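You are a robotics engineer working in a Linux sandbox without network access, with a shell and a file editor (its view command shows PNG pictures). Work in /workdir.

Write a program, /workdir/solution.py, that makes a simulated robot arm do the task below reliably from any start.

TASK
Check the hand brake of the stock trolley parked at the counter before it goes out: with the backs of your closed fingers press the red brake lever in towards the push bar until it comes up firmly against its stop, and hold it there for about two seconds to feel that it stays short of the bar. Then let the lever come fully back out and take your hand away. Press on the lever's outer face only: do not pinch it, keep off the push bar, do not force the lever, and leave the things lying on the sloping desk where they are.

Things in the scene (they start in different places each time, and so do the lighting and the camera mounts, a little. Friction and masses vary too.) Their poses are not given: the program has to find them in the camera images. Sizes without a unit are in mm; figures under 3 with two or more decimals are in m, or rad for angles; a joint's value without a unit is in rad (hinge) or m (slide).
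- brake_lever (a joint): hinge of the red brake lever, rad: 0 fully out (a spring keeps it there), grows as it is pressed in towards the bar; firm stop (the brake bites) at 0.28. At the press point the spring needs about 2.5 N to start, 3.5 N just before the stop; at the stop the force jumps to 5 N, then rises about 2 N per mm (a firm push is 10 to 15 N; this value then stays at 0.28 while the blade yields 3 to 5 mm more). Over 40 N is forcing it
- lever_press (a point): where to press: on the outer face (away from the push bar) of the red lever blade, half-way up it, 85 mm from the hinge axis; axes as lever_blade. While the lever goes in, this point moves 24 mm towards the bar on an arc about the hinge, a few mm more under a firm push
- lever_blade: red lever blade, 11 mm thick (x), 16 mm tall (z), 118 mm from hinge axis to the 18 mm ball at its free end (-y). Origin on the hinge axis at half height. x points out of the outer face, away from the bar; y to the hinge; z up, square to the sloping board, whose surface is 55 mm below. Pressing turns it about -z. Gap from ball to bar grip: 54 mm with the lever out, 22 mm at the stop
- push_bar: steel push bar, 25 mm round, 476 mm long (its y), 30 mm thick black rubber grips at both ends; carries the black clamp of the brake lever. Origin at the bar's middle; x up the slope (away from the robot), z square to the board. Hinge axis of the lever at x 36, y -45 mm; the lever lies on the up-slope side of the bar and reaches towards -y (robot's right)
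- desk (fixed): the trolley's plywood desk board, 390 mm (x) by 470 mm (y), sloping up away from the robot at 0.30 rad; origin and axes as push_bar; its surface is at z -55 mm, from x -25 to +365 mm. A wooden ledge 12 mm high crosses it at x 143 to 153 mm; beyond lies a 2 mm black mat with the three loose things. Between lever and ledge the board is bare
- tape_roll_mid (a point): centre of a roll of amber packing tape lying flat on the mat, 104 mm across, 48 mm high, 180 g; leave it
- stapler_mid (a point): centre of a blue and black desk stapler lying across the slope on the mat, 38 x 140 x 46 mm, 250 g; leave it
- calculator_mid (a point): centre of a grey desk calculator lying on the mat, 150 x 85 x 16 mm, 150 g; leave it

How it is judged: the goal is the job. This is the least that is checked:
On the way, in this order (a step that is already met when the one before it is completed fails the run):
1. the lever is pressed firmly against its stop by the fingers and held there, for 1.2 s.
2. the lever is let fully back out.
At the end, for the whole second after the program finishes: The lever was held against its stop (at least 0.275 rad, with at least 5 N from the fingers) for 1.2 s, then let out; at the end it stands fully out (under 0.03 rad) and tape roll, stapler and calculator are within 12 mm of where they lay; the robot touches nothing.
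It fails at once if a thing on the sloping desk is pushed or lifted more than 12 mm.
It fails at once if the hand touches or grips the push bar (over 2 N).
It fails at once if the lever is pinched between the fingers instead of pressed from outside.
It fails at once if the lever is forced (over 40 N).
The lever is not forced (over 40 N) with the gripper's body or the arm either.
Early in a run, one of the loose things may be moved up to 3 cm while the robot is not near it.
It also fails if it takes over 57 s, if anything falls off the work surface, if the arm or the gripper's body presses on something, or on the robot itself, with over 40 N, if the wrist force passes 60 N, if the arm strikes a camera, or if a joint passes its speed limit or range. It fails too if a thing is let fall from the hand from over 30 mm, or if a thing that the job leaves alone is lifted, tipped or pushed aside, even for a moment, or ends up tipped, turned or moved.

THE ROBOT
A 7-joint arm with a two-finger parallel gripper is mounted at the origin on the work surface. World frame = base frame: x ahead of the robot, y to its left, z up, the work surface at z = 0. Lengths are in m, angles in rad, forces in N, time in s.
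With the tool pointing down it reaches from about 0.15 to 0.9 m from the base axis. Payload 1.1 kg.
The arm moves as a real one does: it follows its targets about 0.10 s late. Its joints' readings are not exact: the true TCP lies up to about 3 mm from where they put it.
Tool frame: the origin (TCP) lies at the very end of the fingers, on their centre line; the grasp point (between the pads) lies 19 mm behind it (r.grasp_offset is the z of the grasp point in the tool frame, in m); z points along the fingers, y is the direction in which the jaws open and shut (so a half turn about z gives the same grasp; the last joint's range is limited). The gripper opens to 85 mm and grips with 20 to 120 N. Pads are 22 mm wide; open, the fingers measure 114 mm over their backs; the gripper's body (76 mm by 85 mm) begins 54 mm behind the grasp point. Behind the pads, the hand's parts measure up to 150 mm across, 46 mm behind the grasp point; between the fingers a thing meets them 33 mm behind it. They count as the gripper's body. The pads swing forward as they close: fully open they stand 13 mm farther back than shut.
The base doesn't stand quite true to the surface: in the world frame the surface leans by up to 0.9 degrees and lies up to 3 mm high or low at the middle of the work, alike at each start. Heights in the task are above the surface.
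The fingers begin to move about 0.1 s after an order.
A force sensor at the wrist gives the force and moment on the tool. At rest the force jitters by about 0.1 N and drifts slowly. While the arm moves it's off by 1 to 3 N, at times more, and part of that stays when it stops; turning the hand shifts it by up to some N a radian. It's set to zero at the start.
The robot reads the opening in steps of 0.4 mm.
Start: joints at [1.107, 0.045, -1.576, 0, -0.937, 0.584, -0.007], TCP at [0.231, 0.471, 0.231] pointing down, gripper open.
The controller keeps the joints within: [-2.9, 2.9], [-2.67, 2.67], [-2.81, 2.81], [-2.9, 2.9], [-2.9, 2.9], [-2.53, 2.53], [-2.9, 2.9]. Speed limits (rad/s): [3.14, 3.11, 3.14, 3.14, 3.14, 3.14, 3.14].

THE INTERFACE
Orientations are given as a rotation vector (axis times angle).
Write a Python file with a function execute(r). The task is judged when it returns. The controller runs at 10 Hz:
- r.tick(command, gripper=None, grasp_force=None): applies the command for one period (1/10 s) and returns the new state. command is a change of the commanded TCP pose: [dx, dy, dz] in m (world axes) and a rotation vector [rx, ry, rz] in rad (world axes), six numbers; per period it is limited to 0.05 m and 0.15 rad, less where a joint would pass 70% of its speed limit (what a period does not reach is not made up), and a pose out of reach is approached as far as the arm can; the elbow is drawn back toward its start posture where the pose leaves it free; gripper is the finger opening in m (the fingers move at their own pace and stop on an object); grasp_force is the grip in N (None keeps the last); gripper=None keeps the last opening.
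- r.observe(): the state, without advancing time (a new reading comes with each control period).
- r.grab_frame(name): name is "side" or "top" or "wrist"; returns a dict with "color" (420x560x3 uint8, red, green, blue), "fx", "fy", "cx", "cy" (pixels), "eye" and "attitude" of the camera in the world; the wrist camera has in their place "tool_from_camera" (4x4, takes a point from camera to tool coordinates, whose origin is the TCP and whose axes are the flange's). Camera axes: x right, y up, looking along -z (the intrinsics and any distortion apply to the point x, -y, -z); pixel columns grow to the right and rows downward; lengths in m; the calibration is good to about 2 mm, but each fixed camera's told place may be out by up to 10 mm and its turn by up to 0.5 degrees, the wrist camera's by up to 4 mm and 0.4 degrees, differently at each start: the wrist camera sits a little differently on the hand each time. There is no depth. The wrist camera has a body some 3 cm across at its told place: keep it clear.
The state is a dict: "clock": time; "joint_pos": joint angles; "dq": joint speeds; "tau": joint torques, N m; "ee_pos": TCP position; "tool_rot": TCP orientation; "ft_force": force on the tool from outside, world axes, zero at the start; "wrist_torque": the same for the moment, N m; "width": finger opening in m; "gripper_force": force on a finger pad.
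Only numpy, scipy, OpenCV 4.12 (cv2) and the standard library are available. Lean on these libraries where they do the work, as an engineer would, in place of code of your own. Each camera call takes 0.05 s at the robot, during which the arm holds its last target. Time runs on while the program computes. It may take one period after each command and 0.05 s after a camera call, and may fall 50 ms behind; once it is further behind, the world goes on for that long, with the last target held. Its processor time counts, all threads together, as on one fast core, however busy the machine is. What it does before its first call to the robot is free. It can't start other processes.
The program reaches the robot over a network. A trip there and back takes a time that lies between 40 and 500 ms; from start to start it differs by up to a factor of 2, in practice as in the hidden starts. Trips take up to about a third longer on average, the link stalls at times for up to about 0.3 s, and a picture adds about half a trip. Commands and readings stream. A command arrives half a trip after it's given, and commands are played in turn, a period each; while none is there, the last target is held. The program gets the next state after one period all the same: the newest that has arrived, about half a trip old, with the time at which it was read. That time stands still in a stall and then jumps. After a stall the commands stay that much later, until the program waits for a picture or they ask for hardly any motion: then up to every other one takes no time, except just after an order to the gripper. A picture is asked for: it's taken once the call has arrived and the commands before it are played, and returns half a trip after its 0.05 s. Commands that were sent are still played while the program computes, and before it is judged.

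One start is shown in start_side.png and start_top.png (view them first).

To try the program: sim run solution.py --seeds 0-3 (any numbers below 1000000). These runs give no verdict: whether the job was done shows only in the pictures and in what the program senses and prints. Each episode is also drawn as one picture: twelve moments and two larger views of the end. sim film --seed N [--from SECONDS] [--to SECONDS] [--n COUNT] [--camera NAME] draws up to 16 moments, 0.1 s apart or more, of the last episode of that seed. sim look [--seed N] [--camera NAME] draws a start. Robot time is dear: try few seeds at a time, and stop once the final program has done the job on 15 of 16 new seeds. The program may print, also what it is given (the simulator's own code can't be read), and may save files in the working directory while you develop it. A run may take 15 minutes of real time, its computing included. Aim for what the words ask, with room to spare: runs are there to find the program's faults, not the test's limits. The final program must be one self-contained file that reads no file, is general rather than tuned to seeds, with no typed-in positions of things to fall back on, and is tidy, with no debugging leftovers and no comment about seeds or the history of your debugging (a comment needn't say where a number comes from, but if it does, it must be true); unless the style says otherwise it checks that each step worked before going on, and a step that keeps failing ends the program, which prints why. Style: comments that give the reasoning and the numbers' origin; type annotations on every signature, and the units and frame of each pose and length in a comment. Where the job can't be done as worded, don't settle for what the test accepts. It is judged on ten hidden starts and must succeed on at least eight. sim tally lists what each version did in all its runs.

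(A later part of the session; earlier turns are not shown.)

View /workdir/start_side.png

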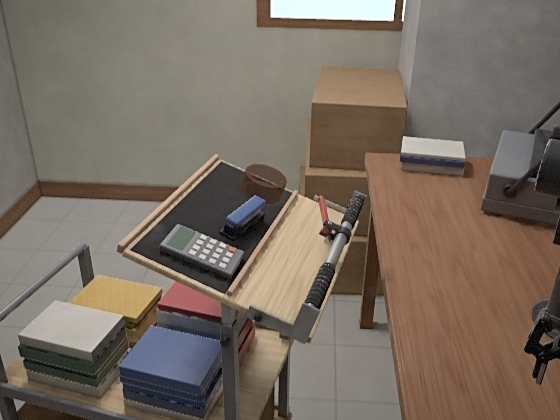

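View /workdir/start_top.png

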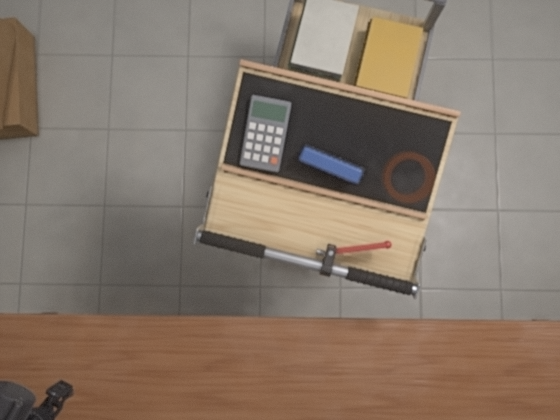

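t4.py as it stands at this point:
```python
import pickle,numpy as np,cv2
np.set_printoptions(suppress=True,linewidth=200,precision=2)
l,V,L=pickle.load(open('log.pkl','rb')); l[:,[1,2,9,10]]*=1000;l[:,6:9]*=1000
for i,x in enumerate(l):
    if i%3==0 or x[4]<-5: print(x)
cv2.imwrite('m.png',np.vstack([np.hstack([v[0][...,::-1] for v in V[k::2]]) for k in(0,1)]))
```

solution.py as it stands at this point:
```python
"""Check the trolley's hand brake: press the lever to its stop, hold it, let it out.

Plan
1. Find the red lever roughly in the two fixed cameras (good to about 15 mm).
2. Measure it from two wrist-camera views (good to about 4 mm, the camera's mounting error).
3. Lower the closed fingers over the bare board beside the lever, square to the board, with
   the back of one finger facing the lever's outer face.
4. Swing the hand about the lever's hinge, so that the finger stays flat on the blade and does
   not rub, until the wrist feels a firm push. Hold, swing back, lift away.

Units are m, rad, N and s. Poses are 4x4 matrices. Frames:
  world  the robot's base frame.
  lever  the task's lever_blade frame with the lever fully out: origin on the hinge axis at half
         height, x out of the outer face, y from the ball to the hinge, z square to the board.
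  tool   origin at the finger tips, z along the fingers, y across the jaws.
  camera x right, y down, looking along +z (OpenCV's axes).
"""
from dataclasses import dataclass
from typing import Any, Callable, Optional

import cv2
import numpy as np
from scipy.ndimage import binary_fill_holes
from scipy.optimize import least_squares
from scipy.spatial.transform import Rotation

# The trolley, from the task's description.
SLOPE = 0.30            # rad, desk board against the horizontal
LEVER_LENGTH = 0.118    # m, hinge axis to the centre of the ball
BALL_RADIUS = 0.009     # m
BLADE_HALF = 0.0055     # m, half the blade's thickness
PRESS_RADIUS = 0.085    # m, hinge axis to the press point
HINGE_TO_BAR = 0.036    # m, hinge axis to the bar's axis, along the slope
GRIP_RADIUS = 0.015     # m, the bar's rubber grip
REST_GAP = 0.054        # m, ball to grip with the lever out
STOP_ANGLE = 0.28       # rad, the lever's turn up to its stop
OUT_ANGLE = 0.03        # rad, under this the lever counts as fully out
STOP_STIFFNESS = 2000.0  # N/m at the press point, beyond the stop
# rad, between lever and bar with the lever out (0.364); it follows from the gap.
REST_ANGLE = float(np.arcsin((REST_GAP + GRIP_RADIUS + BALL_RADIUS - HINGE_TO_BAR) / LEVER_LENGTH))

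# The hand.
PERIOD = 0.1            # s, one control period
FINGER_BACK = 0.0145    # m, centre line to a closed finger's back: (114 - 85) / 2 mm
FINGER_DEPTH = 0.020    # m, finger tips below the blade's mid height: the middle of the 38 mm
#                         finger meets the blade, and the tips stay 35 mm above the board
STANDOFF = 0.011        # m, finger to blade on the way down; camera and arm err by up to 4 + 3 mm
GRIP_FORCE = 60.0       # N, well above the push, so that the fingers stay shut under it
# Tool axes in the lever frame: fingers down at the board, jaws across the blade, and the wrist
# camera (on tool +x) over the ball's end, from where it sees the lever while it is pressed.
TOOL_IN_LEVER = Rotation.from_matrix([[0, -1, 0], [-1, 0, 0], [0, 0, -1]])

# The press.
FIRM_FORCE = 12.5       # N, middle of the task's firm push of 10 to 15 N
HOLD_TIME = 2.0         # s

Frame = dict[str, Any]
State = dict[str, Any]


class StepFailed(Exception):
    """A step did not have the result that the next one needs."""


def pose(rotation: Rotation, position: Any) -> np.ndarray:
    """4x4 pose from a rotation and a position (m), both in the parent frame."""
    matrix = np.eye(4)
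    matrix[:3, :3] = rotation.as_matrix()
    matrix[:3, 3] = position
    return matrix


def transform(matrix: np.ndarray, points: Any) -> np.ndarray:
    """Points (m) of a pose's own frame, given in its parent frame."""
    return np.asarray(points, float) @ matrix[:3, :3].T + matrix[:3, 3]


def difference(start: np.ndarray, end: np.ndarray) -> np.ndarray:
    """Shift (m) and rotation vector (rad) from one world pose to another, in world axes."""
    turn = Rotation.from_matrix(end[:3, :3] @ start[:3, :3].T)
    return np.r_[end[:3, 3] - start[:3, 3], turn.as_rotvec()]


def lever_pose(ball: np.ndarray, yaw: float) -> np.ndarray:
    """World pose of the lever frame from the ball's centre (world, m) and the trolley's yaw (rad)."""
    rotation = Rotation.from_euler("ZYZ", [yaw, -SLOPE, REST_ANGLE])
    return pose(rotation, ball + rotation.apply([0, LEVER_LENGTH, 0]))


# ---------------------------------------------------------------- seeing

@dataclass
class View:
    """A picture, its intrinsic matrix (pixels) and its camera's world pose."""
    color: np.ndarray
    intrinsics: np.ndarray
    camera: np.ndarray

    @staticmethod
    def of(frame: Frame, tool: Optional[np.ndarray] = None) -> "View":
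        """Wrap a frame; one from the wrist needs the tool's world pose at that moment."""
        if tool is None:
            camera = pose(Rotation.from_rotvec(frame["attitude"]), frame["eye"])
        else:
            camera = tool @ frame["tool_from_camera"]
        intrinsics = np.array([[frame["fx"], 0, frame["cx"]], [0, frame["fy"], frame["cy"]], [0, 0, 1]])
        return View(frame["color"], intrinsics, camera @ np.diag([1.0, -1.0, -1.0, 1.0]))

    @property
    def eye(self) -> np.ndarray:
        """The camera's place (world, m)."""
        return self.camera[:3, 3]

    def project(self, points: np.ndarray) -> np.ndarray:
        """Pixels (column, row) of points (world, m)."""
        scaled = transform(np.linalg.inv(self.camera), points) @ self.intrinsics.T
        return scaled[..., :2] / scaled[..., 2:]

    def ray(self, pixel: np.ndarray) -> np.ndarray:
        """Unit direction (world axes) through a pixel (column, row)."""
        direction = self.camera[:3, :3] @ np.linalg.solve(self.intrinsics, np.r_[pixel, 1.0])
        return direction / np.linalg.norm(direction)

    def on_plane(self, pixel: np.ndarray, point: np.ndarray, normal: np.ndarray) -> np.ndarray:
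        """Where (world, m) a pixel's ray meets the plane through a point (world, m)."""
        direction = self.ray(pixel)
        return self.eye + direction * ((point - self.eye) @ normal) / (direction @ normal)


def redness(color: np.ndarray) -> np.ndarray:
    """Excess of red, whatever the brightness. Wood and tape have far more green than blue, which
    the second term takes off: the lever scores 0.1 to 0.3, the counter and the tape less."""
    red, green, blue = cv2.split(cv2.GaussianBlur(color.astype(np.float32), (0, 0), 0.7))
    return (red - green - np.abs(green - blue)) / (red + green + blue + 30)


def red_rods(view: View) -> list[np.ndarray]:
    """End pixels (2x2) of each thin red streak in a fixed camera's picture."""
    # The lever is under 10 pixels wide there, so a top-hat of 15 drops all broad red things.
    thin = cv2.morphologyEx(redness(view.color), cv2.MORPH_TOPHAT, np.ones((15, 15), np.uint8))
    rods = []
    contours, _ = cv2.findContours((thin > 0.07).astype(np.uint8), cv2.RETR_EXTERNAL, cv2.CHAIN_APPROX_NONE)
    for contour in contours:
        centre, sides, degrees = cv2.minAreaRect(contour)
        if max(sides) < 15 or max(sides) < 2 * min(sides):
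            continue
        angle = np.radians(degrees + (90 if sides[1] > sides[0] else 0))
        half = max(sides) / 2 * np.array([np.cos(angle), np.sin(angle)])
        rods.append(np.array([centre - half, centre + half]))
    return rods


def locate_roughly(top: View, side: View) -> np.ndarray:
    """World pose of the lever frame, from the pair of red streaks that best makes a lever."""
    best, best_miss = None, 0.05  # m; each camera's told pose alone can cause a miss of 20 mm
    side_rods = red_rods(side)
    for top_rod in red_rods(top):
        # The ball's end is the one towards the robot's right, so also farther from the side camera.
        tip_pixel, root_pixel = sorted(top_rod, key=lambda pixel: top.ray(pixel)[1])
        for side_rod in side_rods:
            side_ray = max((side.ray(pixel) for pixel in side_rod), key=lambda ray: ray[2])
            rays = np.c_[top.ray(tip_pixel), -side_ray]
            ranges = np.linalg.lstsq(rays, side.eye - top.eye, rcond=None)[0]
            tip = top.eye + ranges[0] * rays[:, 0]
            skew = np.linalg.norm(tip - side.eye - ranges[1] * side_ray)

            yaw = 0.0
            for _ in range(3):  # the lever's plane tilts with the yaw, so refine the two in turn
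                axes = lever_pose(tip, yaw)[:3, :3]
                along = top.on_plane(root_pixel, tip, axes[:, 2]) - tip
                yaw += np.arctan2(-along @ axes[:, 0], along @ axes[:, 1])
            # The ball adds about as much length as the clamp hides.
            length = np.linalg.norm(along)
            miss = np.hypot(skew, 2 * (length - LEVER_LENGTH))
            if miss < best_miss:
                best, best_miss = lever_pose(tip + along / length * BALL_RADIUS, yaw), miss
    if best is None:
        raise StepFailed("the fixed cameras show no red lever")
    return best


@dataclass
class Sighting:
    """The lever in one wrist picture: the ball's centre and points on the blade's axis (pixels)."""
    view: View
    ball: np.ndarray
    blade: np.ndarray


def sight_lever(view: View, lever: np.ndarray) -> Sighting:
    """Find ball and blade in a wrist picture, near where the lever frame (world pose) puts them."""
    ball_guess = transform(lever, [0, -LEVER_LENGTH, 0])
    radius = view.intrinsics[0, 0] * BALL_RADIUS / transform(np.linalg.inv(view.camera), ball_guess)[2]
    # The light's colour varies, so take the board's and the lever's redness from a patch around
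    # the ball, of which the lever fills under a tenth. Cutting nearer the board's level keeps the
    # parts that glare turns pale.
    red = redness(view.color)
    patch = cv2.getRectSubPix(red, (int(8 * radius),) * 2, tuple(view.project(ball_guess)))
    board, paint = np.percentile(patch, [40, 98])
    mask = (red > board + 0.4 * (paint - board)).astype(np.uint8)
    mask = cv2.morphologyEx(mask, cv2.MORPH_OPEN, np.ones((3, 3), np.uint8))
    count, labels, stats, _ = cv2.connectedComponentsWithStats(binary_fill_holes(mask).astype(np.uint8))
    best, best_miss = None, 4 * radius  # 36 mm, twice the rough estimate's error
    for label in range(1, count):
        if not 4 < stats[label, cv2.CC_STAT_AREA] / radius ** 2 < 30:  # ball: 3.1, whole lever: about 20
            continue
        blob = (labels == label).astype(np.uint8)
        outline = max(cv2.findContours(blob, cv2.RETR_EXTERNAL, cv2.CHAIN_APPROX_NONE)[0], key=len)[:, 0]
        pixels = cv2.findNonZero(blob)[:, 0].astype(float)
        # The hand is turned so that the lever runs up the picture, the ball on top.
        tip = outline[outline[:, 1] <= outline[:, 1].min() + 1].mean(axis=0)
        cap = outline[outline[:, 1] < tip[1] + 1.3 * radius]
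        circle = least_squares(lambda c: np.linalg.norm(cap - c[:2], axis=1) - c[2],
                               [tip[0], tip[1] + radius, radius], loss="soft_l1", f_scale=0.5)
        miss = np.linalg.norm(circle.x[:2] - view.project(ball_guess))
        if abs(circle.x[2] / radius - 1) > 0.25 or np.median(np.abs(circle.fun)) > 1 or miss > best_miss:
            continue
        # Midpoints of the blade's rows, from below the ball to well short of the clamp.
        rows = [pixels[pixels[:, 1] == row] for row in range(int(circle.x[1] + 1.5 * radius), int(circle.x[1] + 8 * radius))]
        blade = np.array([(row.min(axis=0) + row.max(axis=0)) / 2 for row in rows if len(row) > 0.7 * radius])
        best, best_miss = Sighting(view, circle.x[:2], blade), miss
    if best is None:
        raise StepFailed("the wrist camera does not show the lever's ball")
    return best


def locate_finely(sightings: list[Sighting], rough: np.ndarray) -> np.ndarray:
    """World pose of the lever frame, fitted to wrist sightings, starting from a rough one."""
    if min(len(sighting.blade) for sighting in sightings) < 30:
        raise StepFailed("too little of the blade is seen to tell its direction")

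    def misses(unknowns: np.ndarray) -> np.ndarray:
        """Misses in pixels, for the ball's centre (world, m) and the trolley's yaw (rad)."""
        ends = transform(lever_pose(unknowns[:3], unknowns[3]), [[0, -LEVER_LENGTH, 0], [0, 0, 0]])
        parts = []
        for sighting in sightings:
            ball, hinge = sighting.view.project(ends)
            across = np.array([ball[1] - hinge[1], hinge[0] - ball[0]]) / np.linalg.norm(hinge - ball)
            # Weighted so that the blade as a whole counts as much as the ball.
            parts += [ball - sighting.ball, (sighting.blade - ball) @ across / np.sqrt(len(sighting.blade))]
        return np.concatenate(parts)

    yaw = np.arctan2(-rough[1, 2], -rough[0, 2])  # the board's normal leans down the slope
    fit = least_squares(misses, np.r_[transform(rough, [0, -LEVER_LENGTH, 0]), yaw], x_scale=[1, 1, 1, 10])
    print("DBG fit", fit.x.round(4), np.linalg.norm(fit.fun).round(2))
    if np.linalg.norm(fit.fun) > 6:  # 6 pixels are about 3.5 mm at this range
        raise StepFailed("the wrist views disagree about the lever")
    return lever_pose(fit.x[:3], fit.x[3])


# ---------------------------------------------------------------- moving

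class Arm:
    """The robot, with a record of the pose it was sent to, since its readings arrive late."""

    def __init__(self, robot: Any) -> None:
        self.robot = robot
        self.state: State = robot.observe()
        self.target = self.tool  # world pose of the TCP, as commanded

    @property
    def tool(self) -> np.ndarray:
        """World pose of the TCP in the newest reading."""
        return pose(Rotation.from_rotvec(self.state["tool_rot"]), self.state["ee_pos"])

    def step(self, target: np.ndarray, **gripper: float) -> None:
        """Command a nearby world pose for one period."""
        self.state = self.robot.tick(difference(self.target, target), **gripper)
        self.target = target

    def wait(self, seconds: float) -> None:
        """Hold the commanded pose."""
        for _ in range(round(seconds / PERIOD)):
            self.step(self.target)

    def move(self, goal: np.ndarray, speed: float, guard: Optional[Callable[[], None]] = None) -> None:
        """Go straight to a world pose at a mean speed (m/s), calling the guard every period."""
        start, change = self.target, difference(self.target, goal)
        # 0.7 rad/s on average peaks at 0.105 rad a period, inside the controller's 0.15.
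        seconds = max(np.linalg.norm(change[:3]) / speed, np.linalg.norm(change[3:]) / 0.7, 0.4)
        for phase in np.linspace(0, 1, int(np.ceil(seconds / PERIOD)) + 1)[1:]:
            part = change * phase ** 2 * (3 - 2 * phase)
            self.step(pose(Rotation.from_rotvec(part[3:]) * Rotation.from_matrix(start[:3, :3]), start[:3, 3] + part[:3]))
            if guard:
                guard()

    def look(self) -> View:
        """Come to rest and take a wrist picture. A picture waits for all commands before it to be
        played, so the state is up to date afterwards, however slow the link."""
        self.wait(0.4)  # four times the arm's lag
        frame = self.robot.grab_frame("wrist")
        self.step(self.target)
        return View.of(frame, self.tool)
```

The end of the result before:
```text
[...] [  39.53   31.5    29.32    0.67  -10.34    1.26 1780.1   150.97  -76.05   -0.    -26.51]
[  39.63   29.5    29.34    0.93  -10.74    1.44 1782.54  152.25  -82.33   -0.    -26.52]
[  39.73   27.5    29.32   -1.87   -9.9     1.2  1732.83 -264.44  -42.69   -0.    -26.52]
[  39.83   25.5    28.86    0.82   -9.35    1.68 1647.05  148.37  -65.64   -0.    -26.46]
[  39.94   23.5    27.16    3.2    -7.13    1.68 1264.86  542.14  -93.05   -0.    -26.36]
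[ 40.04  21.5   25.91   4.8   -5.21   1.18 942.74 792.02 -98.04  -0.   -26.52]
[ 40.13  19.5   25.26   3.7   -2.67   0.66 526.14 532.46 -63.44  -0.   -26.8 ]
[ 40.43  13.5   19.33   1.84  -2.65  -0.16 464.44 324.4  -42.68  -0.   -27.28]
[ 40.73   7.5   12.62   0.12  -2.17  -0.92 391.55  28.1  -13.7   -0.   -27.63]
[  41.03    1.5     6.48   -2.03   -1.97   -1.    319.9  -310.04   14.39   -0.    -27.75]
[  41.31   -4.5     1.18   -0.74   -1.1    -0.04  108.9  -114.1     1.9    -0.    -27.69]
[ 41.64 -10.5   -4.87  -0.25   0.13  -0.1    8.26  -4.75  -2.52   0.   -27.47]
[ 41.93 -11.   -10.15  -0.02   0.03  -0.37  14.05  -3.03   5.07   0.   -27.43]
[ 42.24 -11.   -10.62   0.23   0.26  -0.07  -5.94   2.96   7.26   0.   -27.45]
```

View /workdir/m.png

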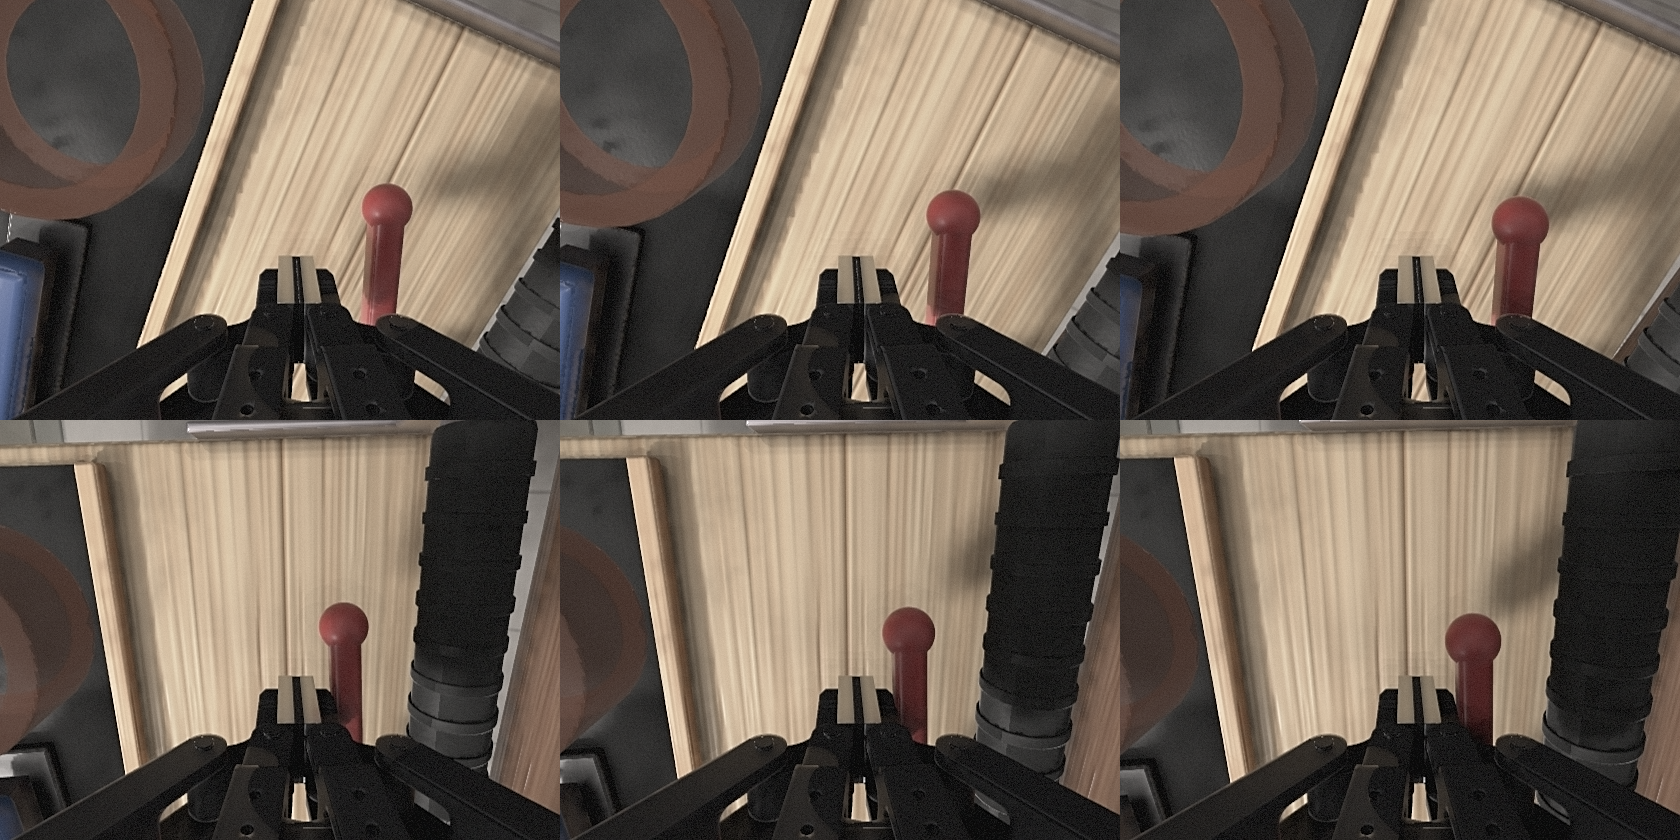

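```bash
cd /workdir; python3 - <<'E'
s=open('solution.py').read()
s=s[:s.index("    def look(self)")]
s=s.replace('''STOP_STIFFNESS = 2000.0  # N/m at the press point, beyond the stop
''','')
s=s.replace('''FIRM_FORCE = 12.5       # N, middle of the task's firm push of 10 to 15 N
HOLD_TIME = 2.0         # s
''','''# Travel is the press point's way along its arc (m): 0 where the finger should first touch, and
# 24 mm at the stop. Past the stop, blade and arm together give 1 N per commanded mm (measured).
FAST_FEED = 0.012       # m/s, up to SLOW_FROM
SLOW_FROM = 0.020       # m; even with the stop 7 mm early, the push is only some 7 N by then
SLOW_FEED = 0.004       # m/s, so 4 N/s: readings 0.3 to 0.8 s late let the push rise 1 to 3 N more
FEED_BELOW = 11.0       # N, so that the push ends up within FIRM_RANGE
FIRM_RANGE = (10.0, 15.0)  # N, the task's firm push
MAX_TRAVEL = 0.044      # m: 24 mm to the stop, 7 mm of error, and the give under a firm push
MAX_FORCE = 25.0        # N in any direction, well short of forcing the lever (40 N)
BUMP_FORCE = 7.0        # N, a bump on the way down; motion alone fakes 1 to 3 N
HOLD_TIME = 2.0         # s
MAX_SINK = 0.0015       # m; a lever that gives more while held is not against a firm stop
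MIN_GAP = 0.008         # m, ball to grip; a sound brake leaves about 16 mm under a firm push

LAST_RETRY = 28.0       # s; a try takes up to about 25 s of the 57 s allowed
''')
s=s.replace("if not 4 < stats","if not 2.5 < stats").replace("of which the lever fills under a tenth","of which the lever fills about a tenth")
s=s.replace('''    print("DBG fit", fit.x.round(4), np.linalg.norm(fit.fun).round(2))
''','')
s=s.replace('''

# ---------------------------------------------------------------- moving
''','''

def turned(lever: np.ndarray, angle: float) -> np.ndarray:
    """World pose of the lever frame (world pose) once it is pressed in by an angle (rad)."""
    return lever @ pose(Rotation.from_euler("z", -angle), np.zeros(3))


def seen_angle(view: View, lever: np.ndarray, expected: float) -> float:
    """How far (rad) a wrist picture shows the ball turned in from the lever frame (world pose)."""
    pixel = sight_lever(view, turned(lever, expected)).ball
    x, y, _ = transform(np.linalg.inv(lever), view.on_plane(pixel, lever[:3, 3], lever[:3, 2]))
    return float(np.arctan2(-x, -y))


# ---------------------------------------------------------------- moving
''')
s=s.replace('''    def step(self, target''','''    @property
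    def clock(self) -> float:
        """Time (s) of the newest reading."""
        return self.state["clock"]

    def step(self, target''')
s+='''    def look(self) -> View:
        """Come to rest and take a wrist picture. A picture waits for all commands before it to be
        played, so the state is up to date afterwards, however slow the link."""
        self.wait(0.4)  # four times the arm's lag
        frame = self.robot.grab_frame("wrist")
        self.step(self.target)
        return View.of(frame, self.tool)

    def reach(self, goal: np.ndarray, speed: float, guard: Optional[Callable[[], None]] = None) -> View:
        """Move to a world pose in free space, check the arrival, and return the wrist's view."""
        for _ in range(2):
            self.move(goal, speed, guard)
            view = self.look()
            miss = difference(self.tool, goal)
            if np.linalg.norm(miss[:3]) < 0.003 and np.linalg.norm(miss[3:]) < 0.02:
                return view
            self.target = self.tool  # the controller drops what it cannot do in a period
        raise StepFailed("the arm does not reach its target")

    def resting_force(self) -> np.ndarray:
        """Wrist force (world axes, N), averaged over three periods of standing still."""
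        readings = []
        for _ in range(3):
            self.wait(PERIOD)
            readings.append(self.state["ft_force"])
        return np.mean(readings, axis=0)

    def force_since(self, zero: np.ndarray, limit: float) -> np.ndarray:
        """Wrist force less a zero reading (world axes, N); fails if it is above the limit (N)."""
        force = self.state["ft_force"] - zero
        if np.linalg.norm(force) > limit:
            raise StepFailed(f"the hand meets an unexpected {np.linalg.norm(force):.0f} N")
        return force


# ---------------------------------------------------------------- the job

class Stroke:
    """The finger's way along the press point's arc, starting from the standoff beside the lever."""

    def __init__(self, arm: Arm, lever: np.ndarray) -> None:
        self.arm = arm
        self.lever = lever       # world pose of the lever frame
        self.travel = -STANDOFF  # m, as commanded
        self.zero = np.zeros(3)  # N, world axes: the wrist's reading with nothing touched

    def hand(self, height: float = 0.0) -> np.ndarray:
        """World pose of the TCP at the present travel, raised (m) square to the board.
        Short of the blade it goes straight; from there on it turns with the lever."""
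        offset = [BLADE_HALF + FINGER_BACK + max(-self.travel, 0), -PRESS_RADIUS, height - FINGER_DEPTH]
        return turned(self.lever, max(self.travel, 0) / PRESS_RADIUS) @ pose(TOOL_IN_LEVER, offset)

    def feed(self, speed: float) -> None:
        """Go along the arc for one period, at a speed (m/s) that is positive towards the bar."""
        self.travel = max(self.travel + speed * PERIOD, -STANDOFF)
        self.arm.step(self.hand())

    def push(self) -> float:
        """Force (N) of the finger on the lever's face; tool +y points at the bar."""
        return float(-self.arm.force_since(self.zero, MAX_FORCE) @ self.arm.tool[:3, 1])

    def lower(self) -> View:
        """Bring the fingers down beside the lever, zero the force there, and return the view."""
        self.arm.reach(self.hand(0.04), 0.08)  # the tips are then 12 mm above the blade
        self.zero = self.arm.resting_force()

        def guard() -> None:
            self.arm.force_since(self.zero, BUMP_FORCE)

        view = self.arm.reach(self.hand(), 0.025, guard)
        self.zero = self.arm.resting_force()
        return view

    def press(self) -> float:
        """Feed until the push is firm and has stayed so for 0.8 s; return since when (s)."""
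        deadline = self.arm.clock + 14.0  # the whole stroke takes 9 s at most
        firm_since, last_reading = np.inf, -np.inf
        while self.arm.clock - firm_since < 0.8:
            push = self.push()
            if self.arm.clock > deadline or (self.travel > MAX_TRAVEL and push < FIRM_RANGE[0]):
                raise StepFailed(f"no firm stop is felt ({push:.1f} N at {self.travel * 1e3:.0f} mm)")
            firm_since = min(firm_since, self.arm.clock) if FIRM_RANGE[0] <= push <= FIRM_RANGE[1] else np.inf
            speed = 0.0
            if self.arm.clock > last_reading:  # never press on blind while the link stalls
                if push < FEED_BELOW and self.travel <= MAX_TRAVEL:
                    speed = FAST_FEED if self.travel < SLOW_FROM else SLOW_FEED
                elif push > FIRM_RANGE[1]:
                    speed = -SLOW_FEED / 2
            last_reading = self.arm.clock
            self.feed(speed)
        return firm_since

    def hold(self, firm_since: float) -> View:
        """Stand still until the push, firm since a time (s), has lasted; return the view meanwhile."""
        before = self.arm.tool
        view = self.arm.look()
        pushes = [self.push()]
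        while self.arm.clock - firm_since < HOLD_TIME:
            self.feed(0.0)
            pushes.append(self.push())
        sink = difference(before, self.arm.tool)[:3] @ before[:3, 1]
        if min(pushes) < FIRM_RANGE[0] - 1 or sink > MAX_SINK:  # 1 N for the sensor's jitter and drift
            raise StepFailed(f"the lever gives way while held ({min(pushes):.1f} N, {sink * 1e3:.1f} mm)")
        print(f"Held at the stop with {np.mean(pushes):.1f} N for {self.arm.clock - firm_since:.1f} s.")
        return view

    def release(self) -> None:
        """Go back along the arc, slowly enough for the lever to follow without snapping out."""
        while self.travel > -STANDOFF:
            self.feed(-0.018)


def find_lever(arm: Arm) -> np.ndarray:
    """Shut the fingers, go above the lever, and return the lever frame's world pose."""
    rough = locate_roughly(View.of(arm.robot.grab_frame("top")), View.of(arm.robot.grab_frame("side")))
    # Two views, one from each side of the blade (lever frame, m): 110 mm of baseline at about
    # 250 mm of range gives the height to about 1 mm per pixel.
    stations = [rough @ pose(TOOL_IN_LEVER, [x, -0.08, 0.10]) for x in (-0.05, 0.06)]
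    arm.step(arm.target, gripper=0.0, grasp_force=GRIP_FORCE)
    above = arm.target.copy()  # rise first, so that the way across is 0.1 m above the bar
    above[2, 3] = max(above[2, 3], stations[0][2, 3] + 0.03)
    arm.move(above, 0.15)
    sightings = [sight_lever(arm.reach(station, 0.15), rough) for station in stations]
    if arm.state["width"] > 0.002:
        raise StepFailed("the fingers do not shut")
    return locate_finely(sightings, rough)


def check_brake(arm: Arm, lever: np.ndarray) -> None:
    """Press, hold and let out the lever (world pose of its frame). Come what may, end clear of it."""
    stroke = Stroke(arm, lever)
    try:
        # Angles are taken against this first close view, which cancels most of the camera's error.
        rest = seen_angle(stroke.lower(), lever, 0.0)
        held_view = stroke.hold(stroke.press())
        stroke.release()
        released = seen_angle(arm.look(), lever, 0.0) - rest
        pressed = seen_angle(held_view, lever, STOP_ANGLE) - rest
        gap = HINGE_TO_BAR + LEVER_LENGTH * np.sin(REST_ANGLE - pressed) - GRIP_RADIUS - BALL_RADIUS
        print(f"The ball turned {pressed:.3f} rad, to {gap * 1e3:.0f} mm from the grip, and back to {released:.3f} rad.")
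        if pressed < STOP_ANGLE:
            raise StepFailed("the lever was firm before it reached its stop")
        if gap < MIN_GAP:
            raise StepFailed("the lever does not stay short of the bar")
        if abs(released) > OUT_ANGLE:
            raise StepFailed("the lever does not come fully back out")
    finally:
        stroke.release()
        arm.reach(stroke.hand(0.15), 0.10)


def execute(r: Any) -> None:
    """Check the brake, trying again after a failed step for as long as there is time."""
    arm = Arm(r)
    for _ in range(3):
        try:
            check_brake(arm, find_lever(arm))
            print("The brake is sound; the lever is out and the hand is clear.")
            return
        except StepFailed as failure:
            print(f"Step failed: {failure}.")
        if arm.clock > LAST_RETRY:
            break
    print("Giving up: the brake could not be passed, for the reason above.")
'''
open('solution.py','w').write(s)
E
cat > mkdev.py <<'E'
s=open('solution.py').read()
s+='''
import pickle
_ex=execute; LOG=[]; VIEWS=[]; CUR=[]
_f=Stroke.feed
def feed(self,v):
    _f(self,v); a=self.arm; T=a.tool; F=T[:3,:3].T@(a.state['ft_force']-self.zero); p=transform(np.linalg.inv(self.lever),T[:3,3])
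    LOG.append([a.clock,self.travel*1e3,(np.arctan2(.02,.085)-np.arctan2(p[0],-p[1]))*85,*F,*(T[:3,:3].T@a.state['wrist_torque'])])
Stroke.feed=feed
_l=Arm.look
def look(self):
    v=_l(self); VIEWS.append((v.color,v.intrinsics,v.camera)); return v
Arm.look=look
_lf=locate_finely
def locate_finely(S,rough):
    L=_lf(S,rough); b=transform(L,[0,-.118,0]); print('ball',b.round(3),'rough err mm',((transform(rough,[0,-.118,0])-b)*1e3).round(1),'rot',np.linalg.norm(difference(rough,L)[3:]).round(3),'yaw',np.arctan2(-L[1,2],-L[0,2]).round(2),'px',[np.linalg.norm(s.view.project(b)-s.ball).round(1) for s in S],[len(s.blade) for s in S]); CUR.append(b); return L
def execute(r):
    _ex(r); l=np.array(LOG); P=-l[:,4]
    def dur(t):
        k=l[P>t,0]; return round(k.max()-k.min(),1)
    k=P.argmax(); print('stop at mm',round(l[k,2]-(P[k]-5)/2,1),'cmd',l[:,1].max().round(1),'max',P.max().round(1),'t>5',dur(5),'t>10',dur(10),'tang',abs(l[:,3]).max().round(1),'ax',abs(l[:,5]).max().round(1),'end F',l[-1,3:6].round(1))
    pickle.dump((l,VIEWS),open('r_%d.pkl'%int(CUR[0][0]*1e5),'wb'))
'''
open('dev.py','w').write(s)
E
python3 mkdev.py; sim run dev.py --seeds 0-2
```

```text
seed 0: ran (27.78 s)
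  peaks (forces smoothed over 0.04 s; joint_speed as a share of its limit): {'wrist_N': 14.52, 'joint_speed': 0.19}
  printed:
    ball [ 0.538 -0.174  0.189] rough err mm [ 6.4  0.3 -5.7] rot 0.004 yaw -0.26 px [np.float64(1.0), np.float64(0.9)] [94, 94]
    Held at the stop with 12.1 N for 2.1 s.
    The ball turned 0.343 rad, to 14 mm from the grip, and back to 0.000 rad.
    The brake is sound; the lever is out and the hand is clear.
    stop at mm 25.3 cmd 35.0 max 12.2 t>5 4.5 t>10 2.4 tang 7.0 ax 3.1 end F [-0.1  0.4  0.1]
seed 1: ran (27.89 s)
  peaks (forces smoothed over 0.04 s; joint_speed as a share of its limit): {'wrist_N': 12.23, 'joint_speed': 0.17}
  printed:
    ball [0.611 0.001 0.198] rough err mm [-13.1  12.4   7.1] rot 0.009 yaw 0.26 px [np.float64(0.9), np.float64(0.8)] [93, 93]
    Held at the stop with 12.4 N for 2.1 s.
    The ball turned 0.332 rad, to 16 mm from the grip, and back to 0.000 rad.
    The brake is sound; the lever is out and the hand is clear.
    stop at mm 27.6 cmd 36.2 max 12.4 t>5 4.2 t>10 2.4 tang 3.6 ax 3.2 end F [-0.3  0.4 -0.2]
seed 2: ran (28.04 s)
  peaks (forces smoothed over 0.04 s; joint_speed as a share of its limit): {'wrist_N': 12.41, 'joint_speed': 0.2}
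  printed:
    ball [ 0.515 -0.166  0.172] rough err mm [ 8.1 -2.4 -5.7] rot 0.009 yaw -0.23 px [np.float64(1.2), np.float64(1.2)] [94, 94]
    Held at the stop with 12.1 N for 2.1 s.
    The ball turned 0.330 rad, to 16 mm from the grip, and back to -0.000 rad.
    The brake is sound; the lever is out and the hand is clear.
    stop at mm 24.2 cmd 33.0 max 12.2 t>5 4.4 t>10 2.5 tang 5.1 ax 2.2 end F [-0.1  0.1  0.2]
seed 0 drawn, picture: /workdir/pics/film_8_0.png
seed 1 drawn, picture: /workdir/pics/film_8_1.png
seed 2 drawn, picture: /workdir/pics/film_8_2.png
3 run
```

View /workdir/pics/film_8_0.png

```bash
cd /workdir; ls r_*; python3 -c "
import pickle,numpy as np,glob
np.set_printoptions(suppress=True,linewidth=200,precision=2)
l,V=pickle.load(open(glob.glob('r_53*')[0],'rb'));print(l[::3])"; sim film --seed 0 --from 13 --to 24 --n 6 --camera side
```

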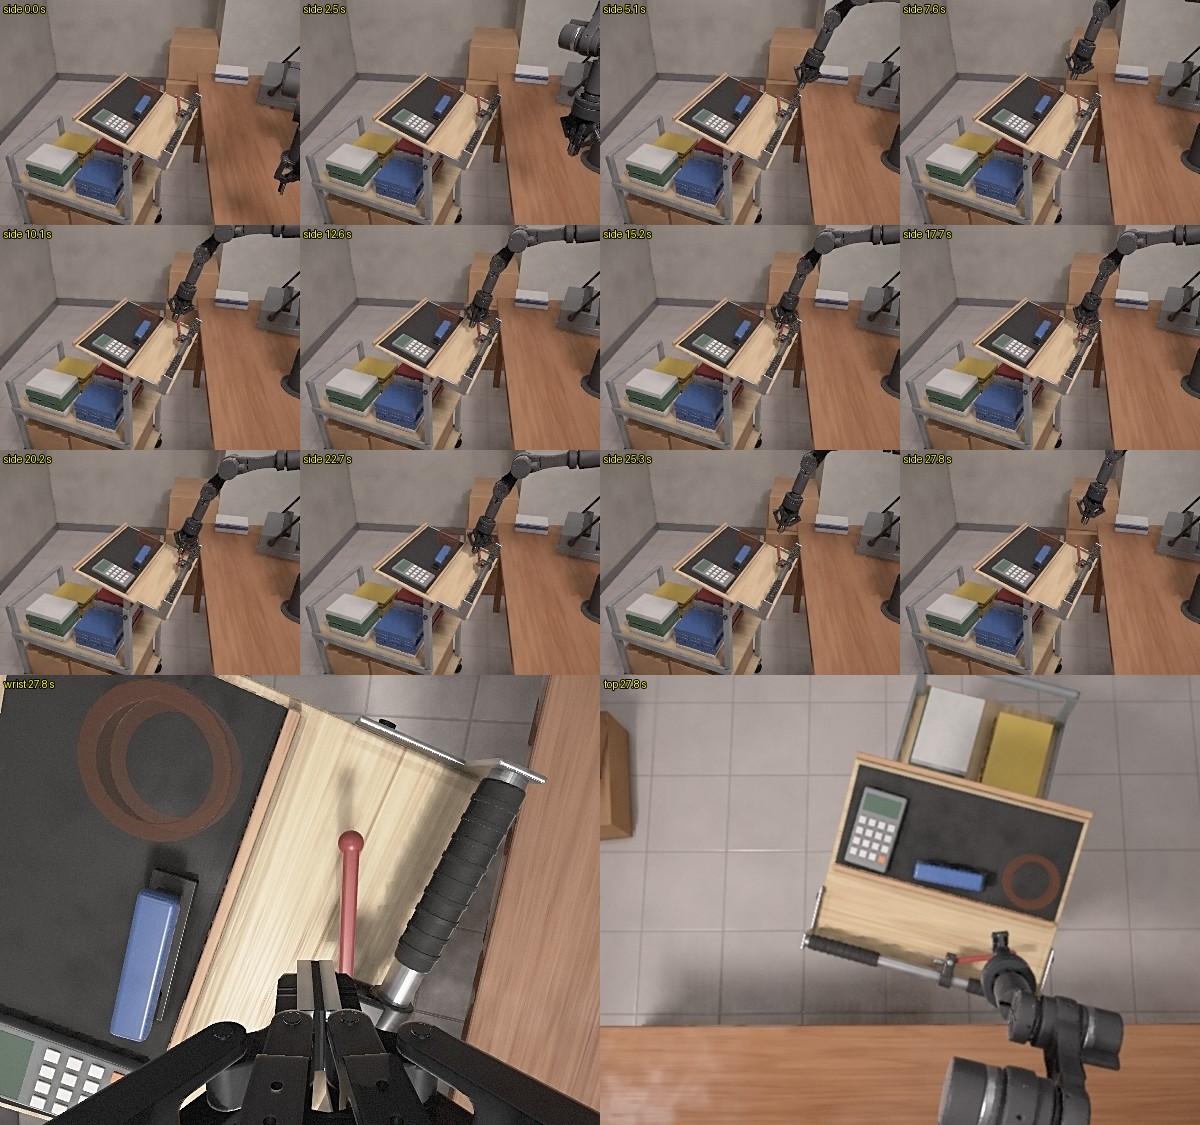

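```text
r_51511.pkl
r_53831.pkl
r_61131.pkl
[[ 12.61  -9.8  -10.6    0.23   0.04  -0.08  -0.18   0.21   0.08]
 [ 12.9   -6.2   -7.83   0.04   0.05   0.07  -0.18   0.21   0.08]
 [ 13.19  -2.6   -5.68   0.03  -0.21  -0.06  -0.16   0.2    0.08]
 [ 13.51   1.    -2.15  -0.13   0.23  -0.14  -0.18   0.21   0.07]
 [ 13.81   4.6    0.42  -0.45  -2.05   0.48   0.24   0.09   0.07]
 [ 14.11   8.2    4.64  -0.8   -2.41  -0.03   0.28   0.08   0.08]
 [ 14.41  11.8    8.49  -0.45  -2.67  -0.02   0.32   0.08   0.1 ]
 [ 14.71  15.4   12.16  -0.66  -2.46  -0.16   0.35   0.07   0.09]
 [ 14.98  19.    15.48  -0.79  -2.12  -0.35   0.38   0.06   0.09]
 [ 15.28  21.    19.14  -0.8   -2.67  -0.61   0.42   0.05   0.1 ]
 [ 15.59  22.2   20.7   -0.35  -2.54  -0.91   0.44   0.05   0.1 ]
 [ 15.91  23.4   22.07  -1.2   -2.4   -0.81   0.44   0.03   0.1 ]
 [ 16.19  24.6   23.23  -0.96  -2.9   -0.79   0.46   0.03   0.1 ]
 [ 16.5   25.8   23.9   -1.31  -4.2   -0.46   0.75  -0.04   0.09]
 [ 16.79  27.    24.51  -1.27  -4.9    0.19   0.91  -0.08   0.09]
 [ 17.1   28.2   25.15  -1.83  -6.38  -0.01   1.1   -0.12   0.09]
 [ 17.39  29.4   25.77  -1.46  -7.3    0.61   1.25  -0.15   0.08]
 [ 17.71  30.6   26.35  -1.58  -7.35   1.15   1.43  -0.19   0.08]
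 [ 18.    31.8   26.9   -2.49  -8.73   1.19   1.61  -0.24   0.06]
 [ 18.29  33.    27.48  -2.44  -9.87   1.81   1.78  -0.29   0.06]
 [ 18.59  34.2   28.    -2.56 -10.64   1.65   1.96  -0.32   0.05]
 [ 18.91  35.    28.64  -2.72 -11.82   2.62   2.13  -0.36   0.05]
 [ 19.18  35.    28.89  -3.19 -11.99   2.73   2.2   -0.4    0.05]
 [ 20.27  35.    28.9   -3.21 -12.06   2.87   2.2   -0.4    0.04]
 [ 20.56  35.    28.92  -2.99 -12.15   2.79   2.21  -0.39   0.05]
 [ 20.88  29.6   28.83  -4.15 -12.15   2.93   2.18  -0.64   0.08]
 [ 21.17  24.2   26.49  -6.15  -8.23   2.04   1.48  -0.89   0.14]
 [ 21.44  18.8   23.94  -1.01  -4.45   0.23   0.85   0.02   0.11]
 [ 21.77  13.4   18.62  -0.84  -2.59  -0.97   0.37   0.15   0.09]
 [ 22.07   8.    11.93   0.94  -2.57  -1.34   0.3    0.33   0.08]
 [ 22.36   2.6    6.53   0.66  -2.03  -0.94   0.26   0.38   0.06]
 [ 22.68  -2.8    2.65   1.88  -1.81  -0.11   0.21   0.42   0.07]
 [ 22.98  -8.2   -1.52  -0.04   0.39  -0.02  -0.18   0.22   0.08]]
picture: /workdir/pics/part_0_0.png
```

View /workdir/pics/part_0_0.png

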